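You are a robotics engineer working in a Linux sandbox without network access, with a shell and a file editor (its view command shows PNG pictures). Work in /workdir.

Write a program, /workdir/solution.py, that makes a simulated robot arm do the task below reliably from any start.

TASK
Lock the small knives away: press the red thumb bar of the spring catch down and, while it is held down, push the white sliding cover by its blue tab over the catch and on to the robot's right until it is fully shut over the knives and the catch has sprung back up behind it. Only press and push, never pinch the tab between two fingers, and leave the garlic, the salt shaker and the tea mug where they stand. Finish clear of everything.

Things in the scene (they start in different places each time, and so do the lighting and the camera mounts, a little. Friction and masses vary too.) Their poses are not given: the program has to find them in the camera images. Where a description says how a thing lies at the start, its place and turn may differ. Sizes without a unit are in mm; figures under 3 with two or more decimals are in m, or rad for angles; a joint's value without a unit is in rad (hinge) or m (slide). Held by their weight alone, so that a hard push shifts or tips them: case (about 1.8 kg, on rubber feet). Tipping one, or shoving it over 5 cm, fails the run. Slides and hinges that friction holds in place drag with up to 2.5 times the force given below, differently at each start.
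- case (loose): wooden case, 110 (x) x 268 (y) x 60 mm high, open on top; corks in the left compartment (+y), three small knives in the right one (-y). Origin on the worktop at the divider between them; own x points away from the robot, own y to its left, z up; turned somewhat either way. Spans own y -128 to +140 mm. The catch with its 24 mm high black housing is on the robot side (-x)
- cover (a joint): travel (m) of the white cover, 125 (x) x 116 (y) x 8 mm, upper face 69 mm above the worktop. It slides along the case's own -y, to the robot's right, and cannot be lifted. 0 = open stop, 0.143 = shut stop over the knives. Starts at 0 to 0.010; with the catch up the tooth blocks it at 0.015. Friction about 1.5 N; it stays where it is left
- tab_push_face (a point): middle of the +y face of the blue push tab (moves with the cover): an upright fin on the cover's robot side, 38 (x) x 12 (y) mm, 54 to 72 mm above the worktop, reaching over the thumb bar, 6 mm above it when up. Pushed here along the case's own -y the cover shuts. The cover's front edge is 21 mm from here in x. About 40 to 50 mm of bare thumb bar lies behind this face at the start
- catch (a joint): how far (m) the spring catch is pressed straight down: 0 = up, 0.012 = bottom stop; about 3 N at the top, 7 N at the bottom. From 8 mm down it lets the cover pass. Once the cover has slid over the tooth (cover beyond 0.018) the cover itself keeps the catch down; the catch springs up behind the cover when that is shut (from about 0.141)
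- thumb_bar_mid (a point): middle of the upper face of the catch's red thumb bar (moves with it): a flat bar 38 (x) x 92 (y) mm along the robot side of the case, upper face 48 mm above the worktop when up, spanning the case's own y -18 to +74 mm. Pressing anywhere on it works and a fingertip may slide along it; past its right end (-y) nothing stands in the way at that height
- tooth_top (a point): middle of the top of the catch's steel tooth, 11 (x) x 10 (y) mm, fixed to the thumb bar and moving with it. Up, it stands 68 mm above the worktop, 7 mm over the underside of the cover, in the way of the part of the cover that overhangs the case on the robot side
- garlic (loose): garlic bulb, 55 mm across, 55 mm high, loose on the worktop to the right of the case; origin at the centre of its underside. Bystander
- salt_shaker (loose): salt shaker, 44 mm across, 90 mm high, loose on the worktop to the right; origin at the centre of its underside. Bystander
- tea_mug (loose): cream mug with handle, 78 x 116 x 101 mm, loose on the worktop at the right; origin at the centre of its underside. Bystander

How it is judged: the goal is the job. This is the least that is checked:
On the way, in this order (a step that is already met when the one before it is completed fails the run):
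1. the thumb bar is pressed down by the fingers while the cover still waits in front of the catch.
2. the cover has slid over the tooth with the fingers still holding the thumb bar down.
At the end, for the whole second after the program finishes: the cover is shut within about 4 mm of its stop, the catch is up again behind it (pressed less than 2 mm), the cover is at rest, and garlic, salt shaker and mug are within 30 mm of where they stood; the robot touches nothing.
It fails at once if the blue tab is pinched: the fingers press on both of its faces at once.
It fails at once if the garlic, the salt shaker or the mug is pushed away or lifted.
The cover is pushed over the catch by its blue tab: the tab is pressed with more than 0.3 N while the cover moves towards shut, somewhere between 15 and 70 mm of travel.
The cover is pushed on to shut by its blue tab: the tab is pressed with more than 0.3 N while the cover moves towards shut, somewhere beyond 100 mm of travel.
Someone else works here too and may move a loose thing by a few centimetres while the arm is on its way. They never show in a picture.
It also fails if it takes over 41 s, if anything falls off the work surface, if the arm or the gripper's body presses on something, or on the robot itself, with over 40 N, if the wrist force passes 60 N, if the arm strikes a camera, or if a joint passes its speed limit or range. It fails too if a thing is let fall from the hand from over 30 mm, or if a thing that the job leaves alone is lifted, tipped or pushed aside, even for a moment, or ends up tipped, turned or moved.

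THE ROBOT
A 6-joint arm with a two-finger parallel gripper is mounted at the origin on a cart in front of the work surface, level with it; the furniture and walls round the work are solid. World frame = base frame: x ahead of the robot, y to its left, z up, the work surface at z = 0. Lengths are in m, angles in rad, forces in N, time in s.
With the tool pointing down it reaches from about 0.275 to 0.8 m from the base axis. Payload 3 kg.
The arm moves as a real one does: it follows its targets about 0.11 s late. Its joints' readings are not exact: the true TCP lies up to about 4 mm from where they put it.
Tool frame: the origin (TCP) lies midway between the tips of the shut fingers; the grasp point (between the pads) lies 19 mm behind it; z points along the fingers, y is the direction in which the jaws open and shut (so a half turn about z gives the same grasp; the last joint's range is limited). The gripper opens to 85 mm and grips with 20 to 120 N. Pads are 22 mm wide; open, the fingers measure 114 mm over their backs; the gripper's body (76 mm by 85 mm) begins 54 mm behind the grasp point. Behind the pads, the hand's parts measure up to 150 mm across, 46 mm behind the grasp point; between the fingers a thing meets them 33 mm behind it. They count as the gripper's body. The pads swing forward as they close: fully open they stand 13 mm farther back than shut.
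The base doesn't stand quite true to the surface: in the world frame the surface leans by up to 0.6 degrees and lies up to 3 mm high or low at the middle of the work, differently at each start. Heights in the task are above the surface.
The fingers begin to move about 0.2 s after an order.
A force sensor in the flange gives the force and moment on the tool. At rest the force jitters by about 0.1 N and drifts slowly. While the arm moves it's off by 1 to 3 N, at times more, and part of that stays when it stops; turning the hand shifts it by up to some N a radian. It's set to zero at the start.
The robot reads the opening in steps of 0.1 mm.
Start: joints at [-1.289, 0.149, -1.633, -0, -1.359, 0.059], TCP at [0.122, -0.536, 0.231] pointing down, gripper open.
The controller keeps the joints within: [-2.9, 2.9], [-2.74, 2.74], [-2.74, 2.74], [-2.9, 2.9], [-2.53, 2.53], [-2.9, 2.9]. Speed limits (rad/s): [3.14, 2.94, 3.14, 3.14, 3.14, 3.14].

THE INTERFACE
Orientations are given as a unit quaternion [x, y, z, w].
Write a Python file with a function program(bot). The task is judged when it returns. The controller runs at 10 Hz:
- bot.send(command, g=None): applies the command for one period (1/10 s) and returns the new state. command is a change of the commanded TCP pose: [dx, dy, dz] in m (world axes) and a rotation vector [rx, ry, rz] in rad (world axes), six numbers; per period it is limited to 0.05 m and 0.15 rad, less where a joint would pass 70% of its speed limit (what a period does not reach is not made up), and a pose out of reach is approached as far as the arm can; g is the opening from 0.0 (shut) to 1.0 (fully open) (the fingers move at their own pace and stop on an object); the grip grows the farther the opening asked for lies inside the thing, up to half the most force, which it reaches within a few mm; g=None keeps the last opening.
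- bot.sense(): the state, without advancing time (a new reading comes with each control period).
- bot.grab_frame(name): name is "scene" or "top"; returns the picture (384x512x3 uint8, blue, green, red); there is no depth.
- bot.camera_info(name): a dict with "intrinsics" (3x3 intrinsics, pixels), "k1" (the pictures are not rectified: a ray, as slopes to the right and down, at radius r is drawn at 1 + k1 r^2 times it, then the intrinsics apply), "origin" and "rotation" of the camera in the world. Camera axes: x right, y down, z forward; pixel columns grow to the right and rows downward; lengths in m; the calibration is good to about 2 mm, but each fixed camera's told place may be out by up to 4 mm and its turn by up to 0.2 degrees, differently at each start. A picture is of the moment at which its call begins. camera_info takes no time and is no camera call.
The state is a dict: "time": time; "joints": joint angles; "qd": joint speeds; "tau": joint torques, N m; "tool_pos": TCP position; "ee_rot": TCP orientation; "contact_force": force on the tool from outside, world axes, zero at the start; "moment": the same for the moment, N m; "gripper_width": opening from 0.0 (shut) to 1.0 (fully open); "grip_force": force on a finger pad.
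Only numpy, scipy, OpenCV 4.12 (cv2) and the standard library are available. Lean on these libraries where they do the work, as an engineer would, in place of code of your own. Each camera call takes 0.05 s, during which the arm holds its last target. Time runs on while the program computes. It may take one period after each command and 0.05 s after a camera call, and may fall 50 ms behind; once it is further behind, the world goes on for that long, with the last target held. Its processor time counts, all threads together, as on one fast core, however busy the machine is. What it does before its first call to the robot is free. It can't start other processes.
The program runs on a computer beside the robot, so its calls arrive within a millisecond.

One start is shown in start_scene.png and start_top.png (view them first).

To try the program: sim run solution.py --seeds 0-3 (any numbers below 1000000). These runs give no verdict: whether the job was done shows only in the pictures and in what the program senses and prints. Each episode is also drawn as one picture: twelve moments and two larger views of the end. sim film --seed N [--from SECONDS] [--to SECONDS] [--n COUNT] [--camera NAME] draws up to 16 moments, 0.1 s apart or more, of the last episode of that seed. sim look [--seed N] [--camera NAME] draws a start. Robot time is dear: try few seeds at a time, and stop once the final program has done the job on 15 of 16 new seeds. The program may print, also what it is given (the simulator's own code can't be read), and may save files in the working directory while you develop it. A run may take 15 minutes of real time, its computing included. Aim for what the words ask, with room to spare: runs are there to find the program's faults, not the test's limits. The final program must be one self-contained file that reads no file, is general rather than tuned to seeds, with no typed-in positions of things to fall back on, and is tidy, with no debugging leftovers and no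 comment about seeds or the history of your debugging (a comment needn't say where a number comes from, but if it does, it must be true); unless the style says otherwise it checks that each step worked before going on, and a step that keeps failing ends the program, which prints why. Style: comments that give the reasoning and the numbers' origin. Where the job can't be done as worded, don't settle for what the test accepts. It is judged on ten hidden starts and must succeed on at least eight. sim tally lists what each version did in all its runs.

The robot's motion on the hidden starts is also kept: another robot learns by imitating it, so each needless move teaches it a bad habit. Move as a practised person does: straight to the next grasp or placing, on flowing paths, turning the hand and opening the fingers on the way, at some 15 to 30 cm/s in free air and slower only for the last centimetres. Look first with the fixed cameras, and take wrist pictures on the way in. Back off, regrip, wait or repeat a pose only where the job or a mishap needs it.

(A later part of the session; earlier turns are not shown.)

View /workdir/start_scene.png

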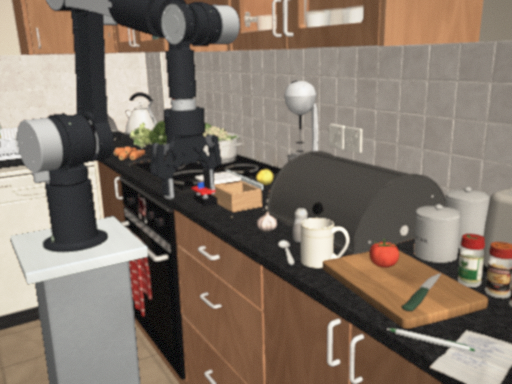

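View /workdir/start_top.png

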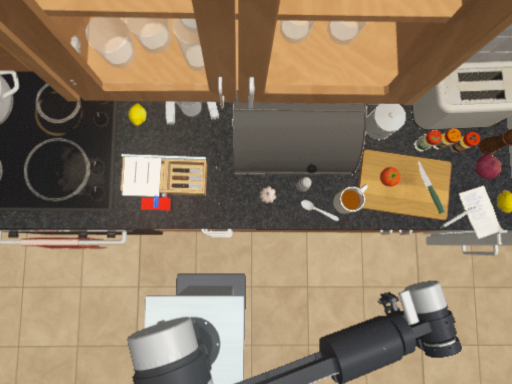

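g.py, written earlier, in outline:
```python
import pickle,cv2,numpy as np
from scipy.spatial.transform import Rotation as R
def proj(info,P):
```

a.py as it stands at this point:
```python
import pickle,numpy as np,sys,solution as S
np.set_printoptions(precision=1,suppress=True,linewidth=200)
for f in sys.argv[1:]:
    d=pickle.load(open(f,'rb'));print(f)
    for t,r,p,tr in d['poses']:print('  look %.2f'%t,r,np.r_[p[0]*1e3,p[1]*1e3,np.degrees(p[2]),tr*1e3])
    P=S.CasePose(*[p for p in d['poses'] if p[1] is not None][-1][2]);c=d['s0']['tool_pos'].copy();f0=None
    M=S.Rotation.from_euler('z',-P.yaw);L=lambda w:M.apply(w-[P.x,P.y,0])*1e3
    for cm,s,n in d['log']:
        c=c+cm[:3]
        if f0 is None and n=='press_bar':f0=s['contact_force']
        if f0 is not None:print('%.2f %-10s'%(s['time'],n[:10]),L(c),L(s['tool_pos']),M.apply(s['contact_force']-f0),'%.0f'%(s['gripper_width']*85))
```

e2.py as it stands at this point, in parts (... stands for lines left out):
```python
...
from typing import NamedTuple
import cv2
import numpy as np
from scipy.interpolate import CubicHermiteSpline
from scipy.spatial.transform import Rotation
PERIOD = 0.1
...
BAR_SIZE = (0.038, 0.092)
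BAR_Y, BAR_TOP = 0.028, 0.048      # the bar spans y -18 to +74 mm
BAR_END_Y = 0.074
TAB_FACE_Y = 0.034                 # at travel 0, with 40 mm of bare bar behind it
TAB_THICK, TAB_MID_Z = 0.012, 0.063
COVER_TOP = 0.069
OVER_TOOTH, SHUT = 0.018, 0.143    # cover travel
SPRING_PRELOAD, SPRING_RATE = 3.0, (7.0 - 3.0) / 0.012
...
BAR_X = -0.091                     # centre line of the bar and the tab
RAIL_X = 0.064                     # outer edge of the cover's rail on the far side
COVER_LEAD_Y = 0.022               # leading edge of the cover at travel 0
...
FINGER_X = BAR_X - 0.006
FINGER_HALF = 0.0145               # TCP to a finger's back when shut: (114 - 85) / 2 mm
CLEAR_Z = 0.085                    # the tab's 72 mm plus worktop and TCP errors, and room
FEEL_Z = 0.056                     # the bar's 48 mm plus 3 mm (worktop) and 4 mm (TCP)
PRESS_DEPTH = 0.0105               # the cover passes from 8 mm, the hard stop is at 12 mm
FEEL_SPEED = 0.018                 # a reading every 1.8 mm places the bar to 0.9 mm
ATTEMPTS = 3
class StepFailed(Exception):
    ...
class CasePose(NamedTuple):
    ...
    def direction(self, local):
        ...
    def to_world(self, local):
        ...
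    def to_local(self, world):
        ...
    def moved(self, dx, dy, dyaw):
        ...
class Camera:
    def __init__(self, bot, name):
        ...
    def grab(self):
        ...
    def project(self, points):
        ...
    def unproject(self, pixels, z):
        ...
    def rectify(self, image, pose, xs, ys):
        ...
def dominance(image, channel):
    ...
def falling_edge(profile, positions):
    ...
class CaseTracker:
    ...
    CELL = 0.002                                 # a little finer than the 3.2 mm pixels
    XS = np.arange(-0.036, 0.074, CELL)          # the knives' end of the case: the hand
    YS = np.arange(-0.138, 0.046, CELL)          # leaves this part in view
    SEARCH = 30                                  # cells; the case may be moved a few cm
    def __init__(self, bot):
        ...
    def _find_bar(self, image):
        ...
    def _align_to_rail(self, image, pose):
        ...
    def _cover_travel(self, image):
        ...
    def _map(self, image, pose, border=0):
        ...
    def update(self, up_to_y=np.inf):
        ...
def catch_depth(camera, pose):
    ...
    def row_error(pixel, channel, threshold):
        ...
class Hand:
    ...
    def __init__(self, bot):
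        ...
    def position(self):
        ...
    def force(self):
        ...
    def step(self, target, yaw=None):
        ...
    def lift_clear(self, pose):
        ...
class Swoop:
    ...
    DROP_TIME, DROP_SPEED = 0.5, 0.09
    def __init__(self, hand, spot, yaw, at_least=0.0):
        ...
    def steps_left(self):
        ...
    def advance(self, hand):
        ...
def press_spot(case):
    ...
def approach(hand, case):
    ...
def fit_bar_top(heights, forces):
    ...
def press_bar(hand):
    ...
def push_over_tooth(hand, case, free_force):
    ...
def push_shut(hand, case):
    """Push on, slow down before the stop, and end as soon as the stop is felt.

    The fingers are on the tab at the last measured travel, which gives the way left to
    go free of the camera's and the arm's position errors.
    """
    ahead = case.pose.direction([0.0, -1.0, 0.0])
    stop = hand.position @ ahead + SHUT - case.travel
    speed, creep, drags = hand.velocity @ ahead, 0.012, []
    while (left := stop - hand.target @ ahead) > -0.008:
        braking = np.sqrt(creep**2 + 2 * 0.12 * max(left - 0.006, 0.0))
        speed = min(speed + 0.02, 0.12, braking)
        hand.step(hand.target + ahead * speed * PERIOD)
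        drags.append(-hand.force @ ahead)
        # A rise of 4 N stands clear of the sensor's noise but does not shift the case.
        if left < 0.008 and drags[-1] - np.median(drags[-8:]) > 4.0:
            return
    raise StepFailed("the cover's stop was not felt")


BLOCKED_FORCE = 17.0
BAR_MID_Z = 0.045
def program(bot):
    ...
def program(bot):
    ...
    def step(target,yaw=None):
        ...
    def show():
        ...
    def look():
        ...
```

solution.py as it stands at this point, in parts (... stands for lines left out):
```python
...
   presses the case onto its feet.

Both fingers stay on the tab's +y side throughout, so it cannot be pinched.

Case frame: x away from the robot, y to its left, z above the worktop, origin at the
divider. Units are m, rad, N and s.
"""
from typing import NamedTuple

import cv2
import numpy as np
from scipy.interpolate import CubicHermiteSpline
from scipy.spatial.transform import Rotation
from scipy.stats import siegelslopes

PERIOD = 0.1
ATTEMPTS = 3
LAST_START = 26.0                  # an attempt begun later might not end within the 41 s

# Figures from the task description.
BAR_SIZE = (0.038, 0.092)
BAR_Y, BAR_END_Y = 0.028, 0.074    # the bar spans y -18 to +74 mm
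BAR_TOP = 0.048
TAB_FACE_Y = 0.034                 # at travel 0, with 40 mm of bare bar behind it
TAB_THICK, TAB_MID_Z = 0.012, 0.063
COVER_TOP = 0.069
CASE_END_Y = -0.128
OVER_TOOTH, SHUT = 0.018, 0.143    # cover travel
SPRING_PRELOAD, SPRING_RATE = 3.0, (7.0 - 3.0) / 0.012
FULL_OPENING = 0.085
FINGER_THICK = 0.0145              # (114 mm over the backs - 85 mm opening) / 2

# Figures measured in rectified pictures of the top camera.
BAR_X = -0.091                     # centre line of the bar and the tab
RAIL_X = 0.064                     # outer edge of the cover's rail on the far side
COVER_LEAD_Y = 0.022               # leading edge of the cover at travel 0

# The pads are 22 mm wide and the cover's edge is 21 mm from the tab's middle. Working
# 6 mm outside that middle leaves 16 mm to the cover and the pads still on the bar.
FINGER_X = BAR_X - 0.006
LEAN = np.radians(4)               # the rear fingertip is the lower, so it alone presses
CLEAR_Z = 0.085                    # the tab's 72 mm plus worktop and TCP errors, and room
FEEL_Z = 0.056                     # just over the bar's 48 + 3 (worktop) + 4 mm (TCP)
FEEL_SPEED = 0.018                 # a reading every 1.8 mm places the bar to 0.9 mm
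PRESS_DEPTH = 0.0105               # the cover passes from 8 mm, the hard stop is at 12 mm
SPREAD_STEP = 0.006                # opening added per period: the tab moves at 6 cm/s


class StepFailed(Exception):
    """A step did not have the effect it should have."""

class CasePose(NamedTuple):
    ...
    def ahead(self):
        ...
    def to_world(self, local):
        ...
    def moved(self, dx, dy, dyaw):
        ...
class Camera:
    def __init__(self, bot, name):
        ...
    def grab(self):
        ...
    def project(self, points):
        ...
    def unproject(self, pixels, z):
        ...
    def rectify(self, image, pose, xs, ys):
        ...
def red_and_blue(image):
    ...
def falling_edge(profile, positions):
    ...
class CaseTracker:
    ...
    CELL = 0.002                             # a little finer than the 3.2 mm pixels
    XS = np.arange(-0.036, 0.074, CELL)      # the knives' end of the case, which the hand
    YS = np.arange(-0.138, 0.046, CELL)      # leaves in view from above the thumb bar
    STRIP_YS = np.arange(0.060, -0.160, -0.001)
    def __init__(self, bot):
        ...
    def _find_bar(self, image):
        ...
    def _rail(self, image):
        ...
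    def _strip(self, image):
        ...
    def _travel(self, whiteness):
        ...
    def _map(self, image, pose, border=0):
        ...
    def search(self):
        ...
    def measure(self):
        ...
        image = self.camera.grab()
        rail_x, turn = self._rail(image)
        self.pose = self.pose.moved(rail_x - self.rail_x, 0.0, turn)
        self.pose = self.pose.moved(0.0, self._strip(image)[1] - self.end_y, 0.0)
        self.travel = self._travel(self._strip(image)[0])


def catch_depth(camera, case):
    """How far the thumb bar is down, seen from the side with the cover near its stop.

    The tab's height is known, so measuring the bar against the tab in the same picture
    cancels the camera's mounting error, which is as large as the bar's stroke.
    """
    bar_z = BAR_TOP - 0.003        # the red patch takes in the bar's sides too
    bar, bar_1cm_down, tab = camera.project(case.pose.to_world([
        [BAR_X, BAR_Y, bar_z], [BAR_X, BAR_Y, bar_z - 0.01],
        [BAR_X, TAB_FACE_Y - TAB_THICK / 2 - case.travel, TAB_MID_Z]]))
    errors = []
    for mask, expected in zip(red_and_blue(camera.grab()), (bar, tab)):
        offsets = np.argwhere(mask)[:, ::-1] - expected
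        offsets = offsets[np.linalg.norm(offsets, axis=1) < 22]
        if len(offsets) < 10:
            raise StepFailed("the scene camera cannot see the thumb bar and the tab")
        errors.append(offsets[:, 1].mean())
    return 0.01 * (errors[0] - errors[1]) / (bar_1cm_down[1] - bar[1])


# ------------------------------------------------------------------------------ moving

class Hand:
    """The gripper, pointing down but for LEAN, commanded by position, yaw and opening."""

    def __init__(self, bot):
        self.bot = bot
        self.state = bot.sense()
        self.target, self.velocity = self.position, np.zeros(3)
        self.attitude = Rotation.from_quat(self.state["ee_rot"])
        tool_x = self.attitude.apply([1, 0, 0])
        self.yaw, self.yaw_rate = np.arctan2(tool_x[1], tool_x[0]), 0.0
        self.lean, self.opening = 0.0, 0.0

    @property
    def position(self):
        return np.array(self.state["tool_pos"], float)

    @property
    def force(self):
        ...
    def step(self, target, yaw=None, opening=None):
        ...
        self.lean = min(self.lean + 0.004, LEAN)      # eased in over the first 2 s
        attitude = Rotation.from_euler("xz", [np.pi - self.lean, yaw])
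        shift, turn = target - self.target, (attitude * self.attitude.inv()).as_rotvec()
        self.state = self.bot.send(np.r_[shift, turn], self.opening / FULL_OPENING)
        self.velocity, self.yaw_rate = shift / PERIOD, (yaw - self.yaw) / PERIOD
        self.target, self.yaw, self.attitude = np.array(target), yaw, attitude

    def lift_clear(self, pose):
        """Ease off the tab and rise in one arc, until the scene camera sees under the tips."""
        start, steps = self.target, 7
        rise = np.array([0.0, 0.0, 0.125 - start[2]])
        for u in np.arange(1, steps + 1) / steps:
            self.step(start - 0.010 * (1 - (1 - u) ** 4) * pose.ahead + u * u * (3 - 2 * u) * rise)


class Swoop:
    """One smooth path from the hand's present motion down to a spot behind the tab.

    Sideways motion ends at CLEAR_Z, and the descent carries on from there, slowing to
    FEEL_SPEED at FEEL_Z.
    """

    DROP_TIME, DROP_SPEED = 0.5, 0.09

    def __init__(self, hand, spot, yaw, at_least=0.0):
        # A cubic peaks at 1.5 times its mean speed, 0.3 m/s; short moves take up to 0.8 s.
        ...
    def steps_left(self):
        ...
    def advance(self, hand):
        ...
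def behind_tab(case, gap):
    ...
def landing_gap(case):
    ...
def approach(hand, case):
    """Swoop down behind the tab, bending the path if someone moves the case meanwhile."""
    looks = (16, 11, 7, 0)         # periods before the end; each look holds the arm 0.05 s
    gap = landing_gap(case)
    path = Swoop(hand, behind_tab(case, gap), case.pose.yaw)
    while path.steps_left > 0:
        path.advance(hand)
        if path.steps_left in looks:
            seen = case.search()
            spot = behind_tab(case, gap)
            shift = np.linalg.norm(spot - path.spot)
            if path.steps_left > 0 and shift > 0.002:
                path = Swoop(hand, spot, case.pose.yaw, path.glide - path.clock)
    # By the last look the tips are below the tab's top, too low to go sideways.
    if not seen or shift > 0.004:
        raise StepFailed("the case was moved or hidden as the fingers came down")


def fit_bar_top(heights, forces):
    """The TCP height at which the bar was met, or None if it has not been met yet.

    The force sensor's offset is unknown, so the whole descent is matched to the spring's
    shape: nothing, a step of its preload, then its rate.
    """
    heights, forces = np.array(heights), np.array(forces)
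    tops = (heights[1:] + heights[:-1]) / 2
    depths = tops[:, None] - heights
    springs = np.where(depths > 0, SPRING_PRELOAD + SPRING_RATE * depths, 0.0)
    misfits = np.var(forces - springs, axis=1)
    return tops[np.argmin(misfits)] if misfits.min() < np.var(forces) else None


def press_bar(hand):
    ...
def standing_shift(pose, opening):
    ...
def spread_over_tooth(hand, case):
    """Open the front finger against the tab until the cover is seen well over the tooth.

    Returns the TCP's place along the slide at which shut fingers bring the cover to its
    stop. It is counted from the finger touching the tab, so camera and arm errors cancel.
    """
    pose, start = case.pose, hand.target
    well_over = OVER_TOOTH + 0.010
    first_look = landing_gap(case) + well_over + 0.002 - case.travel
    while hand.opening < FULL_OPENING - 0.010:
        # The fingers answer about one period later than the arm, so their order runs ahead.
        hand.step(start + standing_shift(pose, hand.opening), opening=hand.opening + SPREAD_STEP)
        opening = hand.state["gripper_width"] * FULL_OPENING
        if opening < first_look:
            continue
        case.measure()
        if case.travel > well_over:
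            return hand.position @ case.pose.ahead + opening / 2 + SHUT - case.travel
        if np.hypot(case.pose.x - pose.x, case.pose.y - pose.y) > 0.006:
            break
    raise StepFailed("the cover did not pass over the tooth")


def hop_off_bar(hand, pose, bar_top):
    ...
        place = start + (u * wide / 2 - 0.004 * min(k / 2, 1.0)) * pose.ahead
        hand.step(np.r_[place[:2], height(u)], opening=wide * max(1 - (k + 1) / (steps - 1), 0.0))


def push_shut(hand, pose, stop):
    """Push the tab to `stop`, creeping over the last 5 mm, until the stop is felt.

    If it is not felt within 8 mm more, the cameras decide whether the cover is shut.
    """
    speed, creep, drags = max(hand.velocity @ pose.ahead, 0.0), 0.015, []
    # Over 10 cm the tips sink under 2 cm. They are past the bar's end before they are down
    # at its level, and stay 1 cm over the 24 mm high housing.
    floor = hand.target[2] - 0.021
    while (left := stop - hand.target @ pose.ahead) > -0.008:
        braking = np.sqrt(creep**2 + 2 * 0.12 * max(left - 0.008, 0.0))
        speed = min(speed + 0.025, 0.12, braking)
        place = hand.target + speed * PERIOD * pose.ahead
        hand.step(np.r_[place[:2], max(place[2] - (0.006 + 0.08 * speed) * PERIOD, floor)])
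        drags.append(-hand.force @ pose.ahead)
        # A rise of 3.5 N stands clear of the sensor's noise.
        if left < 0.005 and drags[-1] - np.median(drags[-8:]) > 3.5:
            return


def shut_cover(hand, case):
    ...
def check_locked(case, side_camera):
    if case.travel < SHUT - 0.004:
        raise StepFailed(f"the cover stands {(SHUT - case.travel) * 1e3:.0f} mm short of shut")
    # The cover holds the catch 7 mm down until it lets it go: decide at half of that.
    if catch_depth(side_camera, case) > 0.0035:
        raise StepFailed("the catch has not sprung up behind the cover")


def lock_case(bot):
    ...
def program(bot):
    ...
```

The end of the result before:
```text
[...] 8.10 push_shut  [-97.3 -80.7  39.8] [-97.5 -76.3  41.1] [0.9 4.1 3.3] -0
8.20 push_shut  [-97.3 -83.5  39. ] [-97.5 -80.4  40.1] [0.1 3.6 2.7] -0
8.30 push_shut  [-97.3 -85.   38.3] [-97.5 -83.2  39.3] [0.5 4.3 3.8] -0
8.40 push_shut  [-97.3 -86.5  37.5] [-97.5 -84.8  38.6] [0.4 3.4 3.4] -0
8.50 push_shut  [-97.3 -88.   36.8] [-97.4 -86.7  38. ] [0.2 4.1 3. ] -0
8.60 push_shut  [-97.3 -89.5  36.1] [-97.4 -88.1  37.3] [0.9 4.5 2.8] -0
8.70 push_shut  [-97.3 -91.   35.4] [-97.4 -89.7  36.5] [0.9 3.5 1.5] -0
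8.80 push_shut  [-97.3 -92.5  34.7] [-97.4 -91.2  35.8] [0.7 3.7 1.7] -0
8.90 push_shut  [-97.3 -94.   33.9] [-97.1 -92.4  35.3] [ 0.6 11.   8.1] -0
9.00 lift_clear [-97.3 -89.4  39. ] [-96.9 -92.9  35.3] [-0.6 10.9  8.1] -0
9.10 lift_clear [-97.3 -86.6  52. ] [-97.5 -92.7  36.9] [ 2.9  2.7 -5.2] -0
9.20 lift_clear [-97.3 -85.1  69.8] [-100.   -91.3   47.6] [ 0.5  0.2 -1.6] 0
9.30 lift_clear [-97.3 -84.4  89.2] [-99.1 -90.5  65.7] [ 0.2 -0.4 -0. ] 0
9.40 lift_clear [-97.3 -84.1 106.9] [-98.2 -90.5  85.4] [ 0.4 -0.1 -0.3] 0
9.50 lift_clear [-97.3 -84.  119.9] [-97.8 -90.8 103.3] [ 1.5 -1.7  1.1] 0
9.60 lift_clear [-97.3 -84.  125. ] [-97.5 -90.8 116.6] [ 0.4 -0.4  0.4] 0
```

```bash
cd /workdir; cat > c.py <<'E'
import pickle,cv2,numpy as np,sys,itertools,solution as S
from g import proj
out=[]
for f in sys.argv[1:]:
    d=pickle.load(open(f,'rb'));P=S.CasePose(*d['poses'][-1][2]);tr=d['poses'][-1][3]
    im=[i for n,s,i in d['fr'] if n=='scene'][-1]
    b=proj(d['scene'],P.to_world([S.BAR_X,S.BAR_Y,.048]))[0].astype(int)-[20,22]
    r,bl=S.red_and_blue(im.astype(np.float32));m=np.dstack([bl,r*0,r]).astype(np.uint8)*255
    Z=lambda i,ip:cv2.resize(i[b[1]:b[1]+45,b[0]:b[0]+60],None,fx=10,fy=10,interpolation=ip)
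    A,M=Z(im,cv2.INTER_CUBIC),Z(m,0)
    for box in([(-.11,-.072),(-.018,.074),(.042,.048)],[(-.11,-.072),(.022-tr,.034-tr),(.054,.072)]):
        q=(proj(d['scene'],P.to_world(list(itertools.product(*box))))-b+.5)*10
        cv2.polylines(M,[cv2.convexHull(q.astype(np.int32))],True,(0,255,0))
    out.append(np.hstack([A,M]))
cv2.imwrite('pics/c.png',np.vstack(out))
E
python3 c.py d/r_*
```

View /workdir/pics/c.png

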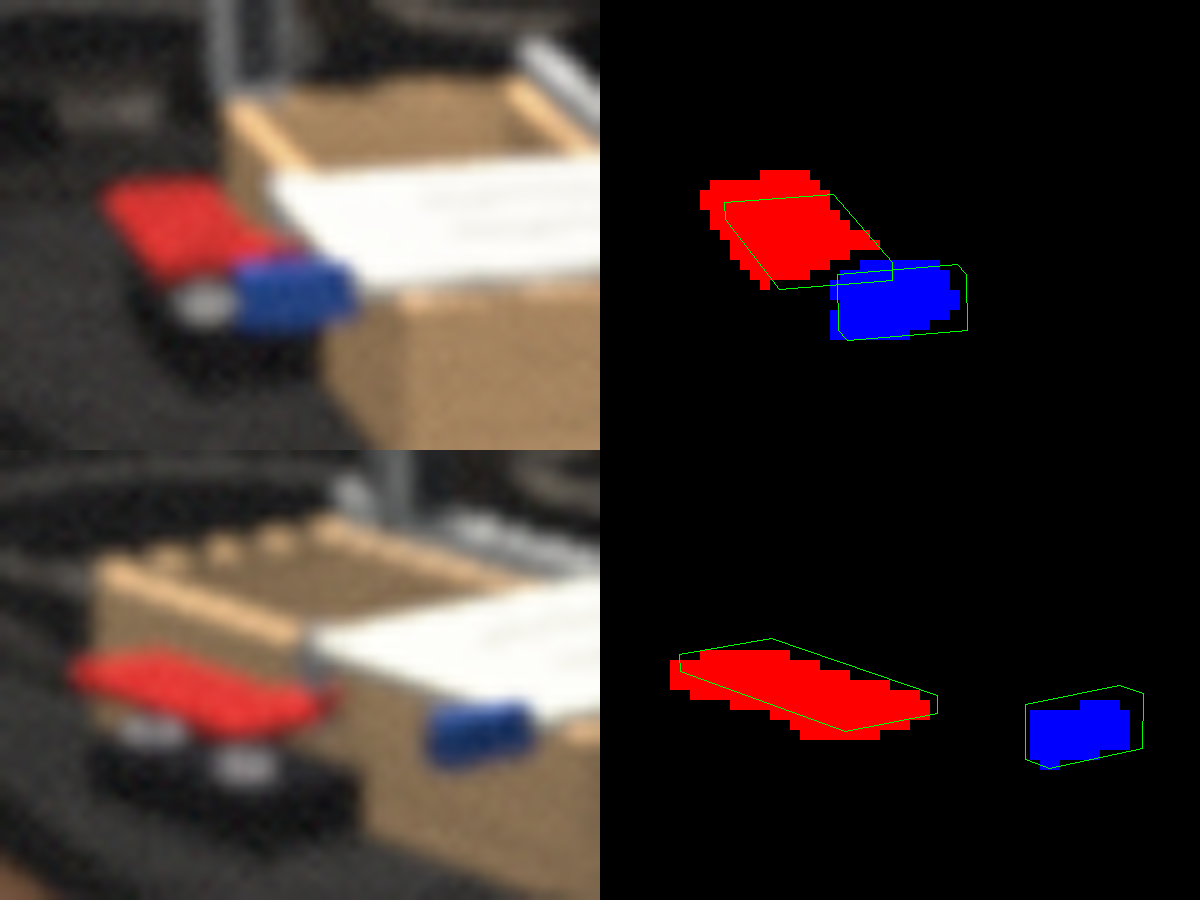

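```bash
cd /workdir; python3 - <<'E'
s=open('/workdir/solution.py').read()
a=s.index("def catch_depth");b=s.index("# ------------------------------------------------------------------------------ moving")
s=s[:a]+'''def catch_depth(camera, case):
    """How far the thumb bar is down, seen from the side with the cover near its stop.

    The bar's and the tab's colour patches are compared with where they would be drawn
    with the catch up. The tab's height is fixed, so its offset is the camera's mounting
    error, which is as large as the bar's stroke and is taken off.
    """
    image = camera.grab()
    corners = np.array(list(product((-0.5, 0.5), repeat=3)))
    middle, lower = camera.project(case.pose.to_world([[BAR_X, BAR_Y, BAR_TOP],
                                                       [BAR_X, BAR_Y, BAR_TOP - 0.01]]))

    def drawn(centre, size):
        pixels = camera.project(case.pose.to_world(centre + corners * size))
        canvas = np.zeros(image.shape[:2], np.uint8)
        cv2.fillConvexPoly(canvas, cv2.convexHull(np.int32(pixels * 16)), 255, cv2.LINE_AA, 4)
        return canvas

    def row_offset(colour, drawing):
        near = cv2.dilate(drawing, np.ones((9, 9))) > 0
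        weights = np.clip(colour - 10.0, 0.0, None) * near      # 10 grey levels hide the noise
        if np.sum(weights > 20) < 10:
            raise StepFailed("the scene camera cannot see the thumb bar and the tab")
        return center_of_mass(weights)[0] - center_of_mass(drawing)[0]

    tab = drawn([BAR_X, TAB_FACE_Y - case.travel - TAB_SIZE[1] / 2, TAB_MID_Z], TAB_SIZE)
    bar = drawn([BAR_X, BAR_Y, BAR_TOP - BAR_THICK / 2], (*BAR_SIZE, BAR_THICK))
    blue, green, red = cv2.split(image)
    # Plain differences mix in proportion at blurred edges; wood is 1.25 times redder than green.
    sag = row_offset(red - 1.25 * green, cv2.subtract(bar, tab)) - row_offset(blue - green, tab)
    return 0.01 * sag / (lower[1] - middle[1])


'''+s[b:]
s=s.replace("from typing import","from itertools import product\nfrom typing import")
s=s.replace("from scipy.spatial","from scipy.ndimage import center_of_mass\nfrom scipy.spatial")
s=s.replace("TAB_THICK, TAB_MID_Z = 0.012, 0.063","TAB_SIZE, TAB_MID_Z = (0.038, 0.012, 0.018), 0.063")
s=s.replace("# Figures measured in rectified pictures of the top camera.\n","# Figures read off the cameras' pictures.\nBAR_THICK = 0.006\n")
s=s.replace("COVER_LEAD_Y = 0.022 ","COVER_LEAD_Y = 0.021 ")
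a=s.index("    def lift_clear");b=s.index("class Swoop")
s=s[:a]+'''    def lift_clear(self, pose):
        """Ease off the tab and rise in one arc, until the scene camera sees under the tips.

        The base joint's friction swallows the first 8 mm of a reversal, so the order goes
        16 mm back, and most of that before the rise begins.
        """
        start, steps = self.target, 9
        rise = np.array([0.0, 0.0, 0.13 - start[2]])
        for u in np.arange(1, steps + 1) / steps:
            back = 0.016 * (1 - (1 - u) ** 6)
            self.step(start - back * pose.ahead + u**3 * (4 - 3 * u) * rise)


'''+s[b:]
s=s.replace("max(left - 0.008, 0.0)","max(left - 0.006, 0.0)").replace("creeping over the last 5 mm","creeping over the last 6 mm").replace("if left < 0.005 and","if left < 0.006 and")
open('/workdir/solution.py','w').write(s)
E
cat > t2.py <<'E'
import pickle,glob,time,numpy as np,solution as S
for f in sorted(glob.glob('d/r_*')):
    d=pickle.load(open(f,'rb'))
    class B:
        def camera_info(s,n):return d[n]
        def grab_frame(s,n):return im
    for n,s,im in d['fr']:
        if n!='scene':continue
        p=[p for p in d['poses'] if p[0]<=s['time']+.01][-1]
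        class C:pose=S.CasePose(*p[2]);travel=p[3]
        t0=time.process_time();print(f,'%.1f %.1f %.1f'%(np.degrees(p[2][2]),p[3]*1e3,1e3*S.catch_depth(S.Camera(B(),'scene'),C)),time.process_time()-t0)
E
python3 t2.py
cat > fault.txt <<'E'

_ps=push_shut;_pb=press_bar;_ck=check_locked;N=[0,0]
def push_shut(h,p,stop):
    N[0]+=1;_ps(h,p,stop-(.013 if N[0]==1 else 0))
def press_bar(h):
    global PRESS_DEPTH
    N[1]+=1;PRESS_DEPTH=.005 if N[1]==1 else .0105
    if N[1]==1: PRESS_DEPTH=.004
    return _pb(h)
def check_locked(c,s):
    catch_depth(s,c);_ck(c,s)
E
cat solution.py fault.txt wrap.txt > dev2.py; sim run dev2.py --seeds 0-1
```

```text
d/r_29258.pkl -13.1 144.8 0.9 0.0073309129999998834
d/r_29674.pkl 13.6 144.3 2.5 0.0042305919999998665
seed 0: ran (18.1 s)
  peaks (forces smoothed over 0.04 s; joint_speed as a share of its limit): {'wrist_N': 28.98, 'joint_speed': 0.26}
  printed:
    Trying again: the cover did not pass over the tooth.
    Trying again: the cover stands 4 mm short of shut.
    Stopped: the catch has not sprung up behind the cover.
    d/r_30850.pkl 16.7 catch [7.7 7.7 7.6] slip/yaw/travel [(5.7, -1.6, 16.4), (0.2, 0.2, 16.4), (0.1, 0.2, 30.5), (0.3, 0.2, 138.6), (0.3, 0.2, 138.6), (0.3, 0.2, 141.4)]
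seed 1: ran (18.25 s)
  peaks (forces smoothed over 0.04 s; joint_speed as a share of its limit): {'wrist_N': 9.56, 'joint_speed': 0.3}
  printed:
    Trying again: the cover did not pass over the tooth.
    Trying again: the cover stands 5 mm short of shut.
    Stopped: the cover stands 5 mm short of shut.
    d/r_32184.pkl 16.85 catch [8.4 8.2] slip/yaw/travel [(5.9, -1.6, 16.6), (0.5, 0.2, 16.6), (0.4, 0.3, 27.6), (0.4, 0.3, 37.3), (0.3, 0.4, 137.6), (0.4, 0.4, 137.6), (0.3, 0.4, 138.4)]
seed 0 drawn, picture: /workdir/pics/film_17_0.png
seed 1 drawn, picture: /workdir/pics/film_17_1.png
2 run
```

```bash
cd /workdir; python3 a.py d/r_30850.pkl; python3 a.py d/r_32184.pkl | tail -22
```

```text
d/r_30850.pkl
  look 2.90 True [583.1  72.4 -11.2   9.3]
  look 3.45 True [583.   72.4 -11.2   9.3]
  look 3.90 True [583.1  72.4 -11.2   9.3]
  look 4.65 True [583.   72.4 -11.2   9.3]
  look 6.20 None [582.4  61.4  -8.4  16.4]
  look 7.15 True [581.4  55.8  -6.8  16.4]
  look 7.20 None [581.5  55.7  -6.6  16.4]
  look 7.35 True [581.4  55.8  -6.8  16.4]
  look 7.80 True [581.4  55.8  -6.8  16.4]
  look 8.55 True [581.4  55.8  -6.8  16.4]
  look 10.30 None [581.5  55.7  -6.6  30.5]
  look 13.85 None [581.5  55.6  -6.7 138.6]
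  look 13.95 None [581.5  55.6  -6.7 138.6]
  look 16.60 None [581.5  55.5  -6.7 141.4]
4.75 press_bar  [-92.8  78.5  54.2] [-92.9  79.   56.3] [0. 0. 0.] 0
4.85 press_bar  [-92.8  78.5  52.4] [-92.8  79.1  54.9] [ 0.3 -0.  -0.6] 0
4.95 press_bar  [-92.8  78.5  50.6] [-92.9  79.1  53.1] [ 0.3  0.9 -0.8] 0
5.05 press_bar  [-92.8  78.5  48.8] [-93.1  79.   51.1] [-0.1  0.4 -0.5] 0
5.15 press_bar  [-92.8  78.5  47. ] [-92.9  78.8  49.5] [-2.9  2.4  2. ] 0
5.25 press_bar  [-92.8  78.5  46.3] [-92.9  78.7  47.9] [-2.4  2.2  3.3] 0
5.35 spread_ove [-92.8  78.5  46.3] [-92.8  78.6  47. ] [-2.   4.   3.7] 0
5.45 spread_ove [-93.1  75.5  46.7] [-92.9  78.5  46.7] [-0.4  4.3  3.7] 0
5.55 spread_ove [-93.3  72.5  47. ] [-93.8  76.9  45.5] [4.7 1.3 4.6] 6
5.65 spread_ove [-93.5  69.6  47.2] [-95.   74.5  44.2] [0.6 5.8 4.3] 12
5.75 spread_ove [-93.8  66.6  47.1] [-95.2  70.9  44.8] [0.5 4.9 4.3] 18
5.85 spread_ove [-94.   63.6  46.9] [-95.2  67.3  45.8] [-1.2  8.4  0.1] 24
5.95 spread_ove [-94.2  60.6  46.6] [-95.   64.3  46.1] [-0.2  9.  -1.8] 30
6.05 spread_ove [-94.4  57.6  46.1] [-95.1  61.2  45.7] [-0.6  8.5 -0.9] 36
6.15 spread_ove [-94.7  54.6  45.4] [-95.3  58.2  45.2] [ 0.1  7.3 -1.5] 42
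6.30 lift_clear [-94.4  62.7  45.8] [-95.5  55.6  44.7] [-0.1  2.  -2.8] 53
6.40 lift_clear [-94.3  67.   48.5] [-95.5  57.3  45.1] [-0.1 -0.1 -1.5] 54
6.50 lift_clear [-94.3  69.2  54.8] [-94.4  62.   48.7] [-0.8  0.1 -1. ] 54
6.60 lift_clear [-94.2  70.1  65.2] [-94.8  65.2  53.3] [-0.  -0.1 -1.5] 54
6.70 lift_clear [-94.2  70.5  79.2] [-95.   66.8  62.9] [ 1.9  0.8 -0.9] 54
6.80 lift_clear [-94.2  70.6  95.5] [-94.6  68.4  78.2] [-0.6  0.1 -1.6] 54
6.90 lift_clear [-94.2  70.6 111.7] [-94.   69.4  95.4] [-0.5  0.2  1.8] 54
7.00 lift_clear [-94.2  70.6 124.6] [-93.8  69.6 111.6] [ 0.   0.7 -0.6] 54
7.10 lift_clear [-94.2  70.6 130. ] [-93.6  70.  124.4] [0.2 1.3 0.7] 54
7.30 advance    [-94.4  69.5 132.6] [-94.   70.2 131. ] [ 0.7  0.7 -1.5] 54
7.45 advance    [-94.8  66.6 130.2] [-94.6  69.8 132.6] [ 0.5  0.4 -1.3] 48
7.55 advance    [-95.3  62.7 124.2] [-94.5  69.8 133.1] [ 0.7  1.6 -0.2] 33
7.65 advance    [-95.9  58.5 115.5] [-94.7  67.1 127.5] [-0.3  0.  -0.5] 18
7.75 advance    [-96.5  54.6 105.3] [-95.7  62.1 119.2] [-0.8  0.4 -0.3] 3
7.90 advance    [-96.9  51.8  94.8] [-96.6  56.4 107.5] [-0.1  1.2  0.6] 0
8.00 advance    [-97.   50.7  85. ] [-96.3  53.5  97.7] [-0.9 -0.4 -0.1] 0
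8.10 advance    [-97.   50.7  76.5] [-96.8  51.3  86.6] [0.2 0.4 0. ] 0
8.20 advance    [-97.   50.7  69.2] [-97.1  50.6  77.2] [-0.9  0.1 -0.2] 0
8.30 advance    [-97.   50.7  63.2] [-97.   50.5  69.7] [ 0.4 -0.4 -0.3] 0
8.40 advance    [-97.   50.7  58.7] [-97.   50.5  63.7] [-0.4 -0.4  0.1] 0
8.50 advance    [-97.   50.7  56. ] [-97.   50.4  59.3] [ 0.3  0.3 -0.6] 0
8.65 press_bar  [-97.   50.7  54.2] [-97.   50.3  56.1] [-0.  -0.9 -0.9] 0
8.75 press_bar  [-97.   50.7  52.4] [-96.8  50.5  54.9] [ 0.3  0.2 -0.5] 0
8.85 press_bar  [-97.   50.7  50.6] [-96.8  50.5  53.1] [-0.4  0.2 -0.8] 0
8.95 press_bar  [-97.   50.7  48.8] [-96.9  50.4  51.2] [-1.2 -0.6 -0.5] 0
9.05 press_bar  [-97.   50.7  47. ] [-96.8  50.4  49.5] [-2.  -0.7  3.1] -0
9.15 press_bar  [-97.   50.7  45.2] [-96.8  50.4  47.8] [-1.5  0.2  3.9] -0
9.25 press_bar  [-97.   50.7  43.4] [-96.8  50.4  45.9] [-1.9  0.4  4.7] -0
9.35 press_bar  [-97.   50.7  41.6] [-96.8  50.5  44. ] [-1.1  1.   4.4] 0
9.45 press_bar  [-97.   50.7  39.9] [-96.9  50.5  42.2] [-2.   1.2  5. ] 0
9.55 spread_ove [-97.   50.7  39.9] [-96.9  50.5  40.7] [-1.5  1.2  4.8] 0
9.65 spread_ove [-97.   47.7  40.3] [-96.9  50.4  40.3] [-1.   2.2  5.7] 0
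9.75 spread_ove [-97.   44.7  40.6] [-97.1  47.4  39.4] [0.1 5.  5.9] 6
9.85 spread_ove [-97.   41.7  40.7] [-97.1  44.5  38.7] [-6.1 10.7 24.8] 12
9.95 spread_ove [-97.   38.7  40.7] [-97.   41.7  38.6] [-9.5  9.5 29.4] 18
10.05 spread_ove [-97.   35.7  40.5] [-97.   38.7  38.7] [-6.2 11.8 24. ] 24
10.15 spread_ove [-97.   32.7  40.2] [-97.1  35.7  38.4] [-6.4 12.2 25.6] 30
10.25 spread_ove [-97.   29.7  39.6] [-97.1  32.6  38. ] [-7.7 11.1 26.4] 36
10.40 hop_off_ba [-97.   26.7  38.9] [-97.1  28.3  37.2] [  2.5 -11.5  12.8] 47
10.50 hop_off_ba [-97.   23.9  47.5] [-97.   26.5  37.6] [-6.  12.3  6.6] 48
10.60 hop_off_ba [-97.   21.1  55.5] [-95.7  24.5  42.8] [0.8 4.7 4.3] 39
10.70 hop_off_ba [-97.   16.3  60.6] [-96.8  20.1  50.5] [ 1.1 -0.1  0.6] 29
10.80 hop_off_ba [-97.   11.5  60.9] [-96.4  15.3  57.5] [-0.9 -1.1 -0.2] 19
10.90 hop_off_ba [-96.9   6.7  58.4] [-96.1  10.4  59.8] [ 0.7  0.1 -0.5] 10
11.00 push_shut  [-96.9  -0.6  57.2] [-97.5   4.5  58.5] [ 0.5  0.3 -1.5] 0
11.10 push_shut  [-96.9 -10.4  55.8] [-97.8  -1.8  57.3] [-1.3  4.1  3.7] -0
11.20 push_shut  [-96.8 -22.4  54.2] [-97.5 -10.8  56.2] [-2.   6.3  3.7] -0
11.30 push_shut  [-96.8 -34.2  52.7] [-97.4 -22.   54.8] [-1.   4.4  5.2] -0
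11.40 push_shut  [-96.7 -44.6  51.3] [-97.4 -33.5  53.3] [0.3 4.6 4.1] -0
11.50 push_shut  [-96.7 -53.8  49.9] [-97.5 -43.9  51.8] [-0.1  4.8  2.5] -0
11.60 push_shut  [-96.7 -61.7  48.7] [-97.5 -53.   50.4] [-0.9  4.9  4.7] -0
11.70 push_shut  [-96.7 -68.3  47.6] [-97.4 -60.9  49. ] [-0.4  4.1  4.5] -0
11.80 push_shut  [-96.6 -73.6  46.6] [-97.3 -67.4  47.8] [-0.1  5.   4.3] -0
11.90 push_shut  [-96.6 -77.4  45.6] [-97.2 -73.1  46.8] [0.2 4.3 3.8] -0
12.00 push_shut  [-96.6 -79.8  44.9] [-97.  -77.3  46.1] [-0.7  4.   3.3] -0
12.10 push_shut  [-96.6 -81.3  44.1] [-96.8 -79.8  45.5] [-1.4  4.3  3.4] -0
12.20 push_shut  [-96.6 -82.8  43.4] [-96.6 -81.4  45.2] [-1.6  4.5  3.9] -0
12.30 push_shut  [-96.6 -84.3  42.7] [-96.4 -82.9  44.8] [-2.7  5.1  3.2] -0
12.40 push_shut  [-96.6 -85.8  42. ] [-96.1 -84.3  44.5] [-3.2  5.   3.5] -0
12.50 push_shut  [-96.6 -87.3  41.3] [-95.9 -85.8  44.1] [-2.   5.2  3.6] -0
12.60 push_shut  [-96.6 -88.8  40.5] [-95.6 -87.3  43.8] [-1.8  5.3  3.8] -0
12.70 push_shut  [-96.6 -90.3  39.8] [-95.4 -88.8  43.3] [-1.4  4.5  4.2] -0
12.80 push_shut  [-96.6 -91.8  39.1] [-95.2 -90.4  42. ] [0.1 5.4 3.9] -0
12.90 push_shut  [-96.6 -93.3  38.4] [-95.5 -91.9  40.6] [0.8 4.7 3.8] -0
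13.00 lift_clear [-96.6 -85.2  38.8] [-95.9 -92.7  39.5] [1.9 3.6 3.7] -0
13.10 lift_clear [-96.6 -80.8  41.7] [-96.5 -90.2  38.9] [ 0.2  0.4 -1.2] 0
13.20 lift_clear [-96.6 -78.7  48.6] [-98.4 -85.7  38.9] [ 0.2 -0.1  0.1] 0
13.30 lift_clear [-96.6 -77.8  59.8] [-102.2  -83.1   42.5] [ 0.2 -0.6 -2.8] 0
13.40 lift_clear [-96.6 -77.4  75. ] [-100.1  -81.    55.9] [-0.2  0.2 -1.6] 0
13.50 lift_clear [-96.6 -77.3  92.7] [-97.7 -80.   73.7] [-0.6  0.7 -1.1] 0
13.60 lift_clear [-96.6 -77.3 110.2] [-97.  -80.1  91.7] [-0.3  0.2 -2. ] 0
13.70 lift_clear [-96.6 -77.3 124.2] [-96.8 -80.1 108.9] [-0.  -0.4 -1. ] 0
13.80 lift_clear [-96.6 -77.3 130. ] [-96.5 -79.7 122.7] [-0.6 -1.5  0.9] 0
14.05 advance    [-96.6 -77.5 127.9] [-96.4 -78.2 130.3] [-0.9  0.4 -0.7] 0
14.15 advance    [-96.6 -78.  114.9] [-96.1 -78.  130.1] [-1.5  0.8  0.1] 0
14.25 advance    [-96.6 -78.4  98.2] [-92.1 -76.8 122.2] [ 0.9 -0.1  0.5] 0
14.35 advance    [-96.6 -78.6  85. ] [-93.2 -76.7 104.8] [ 0.3  0.3 -1. ] 0
14.45 advance    [-96.6 -78.6  76.5] [-94.6 -76.6  89.9] [-0.3  0.1 -1.4] 0
14.55 advance    [-96.6 -78.6  69.2] [-95.5 -76.6  79.1] [-0.1 -0.2 -1. ] 0
14.65 advance    [-96.6 -78.6  63.2] [-96.1 -76.5  70.9] [-0.2 -0.4 -0.7] 0
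14.75 advance    [-96.6 -78.6  58.7] [-96.5 -76.5  64.4] [-0.3 -0.4 -0.6] 0
14.85 advance    [-96.6 -78.6  56. ] [-96.5 -77.2  59.8] [-0.4 -0.3 -0.8] 0
14.95 push_shut  [-96.6 -81.1  55.2] [-96.7 -77.4  56.9] [-0.3  0.3 -0.9] 0
15.05 push_shut  [-96.6 -85.7  54.2] [-96.7 -79.8  55.7] [-0.4 -0.4  0.3] 0
15.15 push_shut  [-96.6 -88.9  53.4] [-96.5 -84.4  54.9] [-1.4  0.3 -0.7] 0
15.25 push_shut  [-96.6 -90.5  52.7] [-96.4 -88.3  54.2] [ 0.1  0.3 -0.5] 0
15.35 push_shut  [-96.6 -92.   51.9] [-96.3 -90.6  53.5] [ 0.2 -0.4 -0.9] 0
15.45 push_shut  [-96.6 -93.5  51.2] [-96.5 -92.2  52.5] [ 0.1  0.5 -0.5] 0
15.55 push_shut  [-96.6 -95.   50.5] [-96.3 -93.4  52. ] [-1.8  3.6  3.7] -0
15.65 push_shut  [-96.6 -96.5  49.8] [-96.1 -94.7  51.4] [-0.   4.   3.9] -0
15.75 lift_clear [-96.6 -88.4  50.2] [-96.1 -95.3  50.7] [1.3 3.9 3.2] -0
15.85 lift_clear [-96.6 -84.   52.7] [-96.6 -93.   50.1] [-0.4 -0.2 -0.8] 0
15.95 lift_clear [-96.6 -81.9  58.7] [-97.8 -88.4  50.1] [ 0.4  0.8 -0.8] 0
16.05 lift_clear [-96.6 -80.9  68.6] [-101.8  -85.8   52.7] [-0.4 -0.9 -1.7] 0
16.15 lift_clear [-96.6 -80.6  81.9] [-100.2  -83.8   64.2] [ 0.7  0.1 -2.4] 0
16.25 lift_clear [-96.6 -80.5  97.3] [-97.7 -82.7  80.5] [ 0.6 -1.2 -0.7] 0
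16.35 lift_clear [-96.6 -80.5 112.7] [-96.7 -82.5  97. ] [-0.1 -1.2 -0.8] 0
16.45 lift_clear [-96.6 -80.5 124.9] [-96.4 -82.7 112.3] [-0.9 -1.  -0.7] 0
16.55 lift_clear [-96.6 -80.5 130. ] [-96.1 -82.3 124.5] [-0.6  0.4 -0.4] 0
14.65 advance    [-96.2 -77.8  76.5] [-93.4 -77.8  90.4] [-0.6 -0.   0.1] 0
14.75 advance    [-96.2 -77.8  69.2] [-94.2 -77.3  79.7] [-0.   0.1 -0.8] 0
14.85 advance    [-96.2 -77.8  63.2] [-94.9 -77.   71.3] [-0.4  1.   1. ] 0
14.95 advance    [-96.2 -77.8  58.7] [-95.5 -77.3  64.7] [-1.3  0.2 -0.3] 0
15.05 advance    [-96.2 -77.8  56. ] [-95.8 -77.7  59.9] [-0.8  0.8 -0.1] 0
15.15 push_shut  [-96.1 -80.3  55.2] [-95.9 -77.8  57. ] [-1.1 -0.3 -0. ] 0
15.25 push_shut  [-96.1 -85.2  54.2] [-95.7 -78.2  55.6] [-0.4  1.  -0.6] 0
15.35 push_shut  [-96.1 -88.7  53.3] [-96.5 -81.8  54. ] [0.1 0.1 0.1] 0
15.45 push_shut  [-96.1 -90.6  52.6] [-97.7 -86.2  52.4] [-0.7  0.3  0.2] 0
15.55 push_shut  [-96.1 -92.1  51.9] [-98.5 -89.2  51.2] [-0.8  0.8 -0.4] 0
15.65 push_shut  [-96.  -93.6  51.1] [-98.9 -91.4  50.4] [-1.2  0.7 -0.9] 0
15.75 push_shut  [-96.  -95.1  50.4] [-97.8 -93.4  50.4] [-0.9  1.6 -0.9] 0
15.85 push_shut  [-96.  -96.6  49.7] [-96.9 -95.1  50.4] [-2.3  4.9  1.3] -0
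15.95 lift_clear [-96.1 -88.5  50.1] [-96.9 -95.7  50.2] [-2.   4.4  2.8] -0
16.05 lift_clear [-96.1 -84.1  52.6] [-96.  -92.8  50.1] [-1.3  0.1 -0.4] 0
16.15 lift_clear [-96.1 -82.   58.6] [-94.1 -88.   51.9] [-0.3  0.3 -0.9] 0
16.25 lift_clear [-96.1 -81.1  68.5] [-95.5 -84.5  58. ] [-0.6  1.2 -1.4] 0
16.35 lift_clear [-96.1 -80.7  81.8] [-98.3 -82.6  67. ] [-1.6  0.1 -1. ] 0
16.45 lift_clear [-96.1 -80.6  97.3] [-98.2 -82.2  80.9] [-0.1  1.2 -1.1] 0
16.55 lift_clear [-96.1 -80.6 112.7] [-97.3 -82.5  96.8] [-0.9  0.4 -1.1] 0
16.65 lift_clear [-96.1 -80.6 124.9] [-97.  -82.9 112.1] [-0.8  0.3  0. ] 0
16.75 lift_clear [-96.1 -80.6 130. ] [-96.7 -82.9 124.2] [-1.1  1.   0.8] 0
```

```bash
cd /workdir; python3 - <<'E'
s=open('/workdir/solution.py').read()
def rep(a,b):
    global s
    assert a in s,a
    s=s.replace(a,b)
rep('''    while hand.opening < FULL_OPENING - 0.010:
        # The fingers answer about one period later than the arm, so their order runs ahead.
        hand.step(start + standing_shift(pose, hand.opening), opening=hand.opening + SPREAD_STEP)
        opening = hand.state["gripper_width"] * FULL_OPENING
''','''    trim = 0.0
    while hand.opening < FULL_OPENING - 0.010:
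        # The fingers answer about one period later than the arm, so their order runs ahead.
        hand.step(start + standing_shift(pose, hand.opening) + [0.0, 0.0, trim],
                  opening=hand.opening + SPREAD_STEP)
        opening = hand.state["gripper_width"] * FULL_OPENING
        # As the shoulder reverses, its friction lets the tip sag up to 3 mm, which would
        # put it on the bar's hard stop. The joint readings show the sag, so trim it away.
        sag = (start + standing_shift(pose, opening) - hand.position)[2]
        trim = np.clip(trim + 0.7 * sag, 0.0, 0.003)
''')
rep("PRESS_DEPTH = 0.0105 ","PRESS_DEPTH = 0.0103 ")
rep("within 8 mm more","within 15 mm more");rep("> -0.008:","> -0.015:")
rep('''    # The cover holds the catch 7 mm down until it lets it go: decide at half of that.
    if catch_depth(side_camera, case) > 0.0035:''','''    # The measure reads 1 to 2.5 mm with the catch up and about 8 mm with it under the cover.
    if catch_depth(side_camera, case) > 0.005:''')
a=s.index("    looks = (16");b=s.index("def fit_bar_top")
s=s[:a]+'''    looks = (14, 10, 7, 4, 0)      # periods before the end; each look holds the arm 0.05 s
    gap = landing_gap(case)
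    path = Swoop(hand, behind_tab(case, gap), case.pose.yaw)
    while path.steps_left > 0:
        path.advance(hand)
        if path.steps_left not in looks:
            continue
        seen = case.search()
        spot = behind_tab(case, gap)
        shift = np.linalg.norm(spot - path.spot)
        if path.clock < path.glide:
            if shift > 0.002:
                path = Swoop(hand, spot, case.pose.yaw, path.glide - path.clock)
        elif not seen or shift > 0.004:
            # Below CLEAR_Z it is too late to go sideways.
            raise StepFailed("the case was moved or hidden as the fingers came down")


'''+s[b:]
open('/workdir/solution.py','w').write(s)
E
rm d/r_*; cat solution.py wrap.txt > dev.py; sim run dev.py --seeds 0-5 | grep -v drawn
```

```text
seed 0: ran (11.35 s)
  peaks (forces smoothed over 0.04 s; joint_speed as a share of its limit): {'wrist_N': 23.87, 'joint_speed': 0.26}
  printed:
    The cover is shut and the catch is up.
    d/r_30850.pkl 9.95 catch [1.9] slip/yaw/travel [(0.9, 0.3, 30.4), (2.0, 0.6, 144.1)]
seed 1: ran (11.4 s)
  peaks (forces smoothed over 0.04 s; joint_speed as a share of its limit): {'wrist_N': 13.42, 'joint_speed': 0.3}
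  printed:
    The cover is shut and the catch is up.
    d/r_32184.pkl 10.0 catch [0.8] slip/yaw/travel [(0.5, 0.2, 24.9), (0.8, 0.3, 34.9), (1.3, 0.4, 143.6)]
seed 2: ran (11.5 s)
  peaks (forces smoothed over 0.04 s; joint_speed as a share of its limit): {'wrist_N': 12.07, 'joint_speed': 0.27}; upsets: ['case was moved 19 mm at 3.0 s']
  printed:
    The cover is shut and the catch is up.
    d/r_29258.pkl 10.1 catch [0.4] slip/yaw/travel [(0.7, 0.3, 29.1), (1.4, 0.5, 143.7)]
seed 3: ran (11.15 s)
  peaks (forces smoothed over 0.04 s; joint_speed as a share of its limit): {'wrist_N': 14.16, 'joint_speed': 0.28}; upsets: ['case was moved 25 mm at 2.5 s']
  printed:
    The cover is shut and the catch is up.
    d/r_29674.pkl 9.75 catch [2.5] slip/yaw/travel [(0.2, -0.1, 34.7), (0.4, -0.1, 143.2)]
seed 4: ran (11.45 s)
  peaks (forces smoothed over 0.04 s; joint_speed as a share of its limit): {'wrist_N': 21.25, 'joint_speed': 0.26}
  printed:
    The cover is shut and the catch is up.
    d/r_32001.pkl 10.05 catch [3.6] slip/yaw/travel [(0.0, 0.0, 29.7), (0.3, 0.2, 144.3)]
seed 5: ran (11.45 s)
  peaks (forces smoothed over 0.04 s; joint_speed as a share of its limit): {'wrist_N': 16.64, 'joint_speed': 0.28}
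  printed:
    The cover is shut and the catch is up.
    d/r_28501.pkl 10.05 catch [1.8] slip/yaw/travel [(1.1, 0.1, 28.7), (0.8, 0.3, 145.1)]
6 run
```

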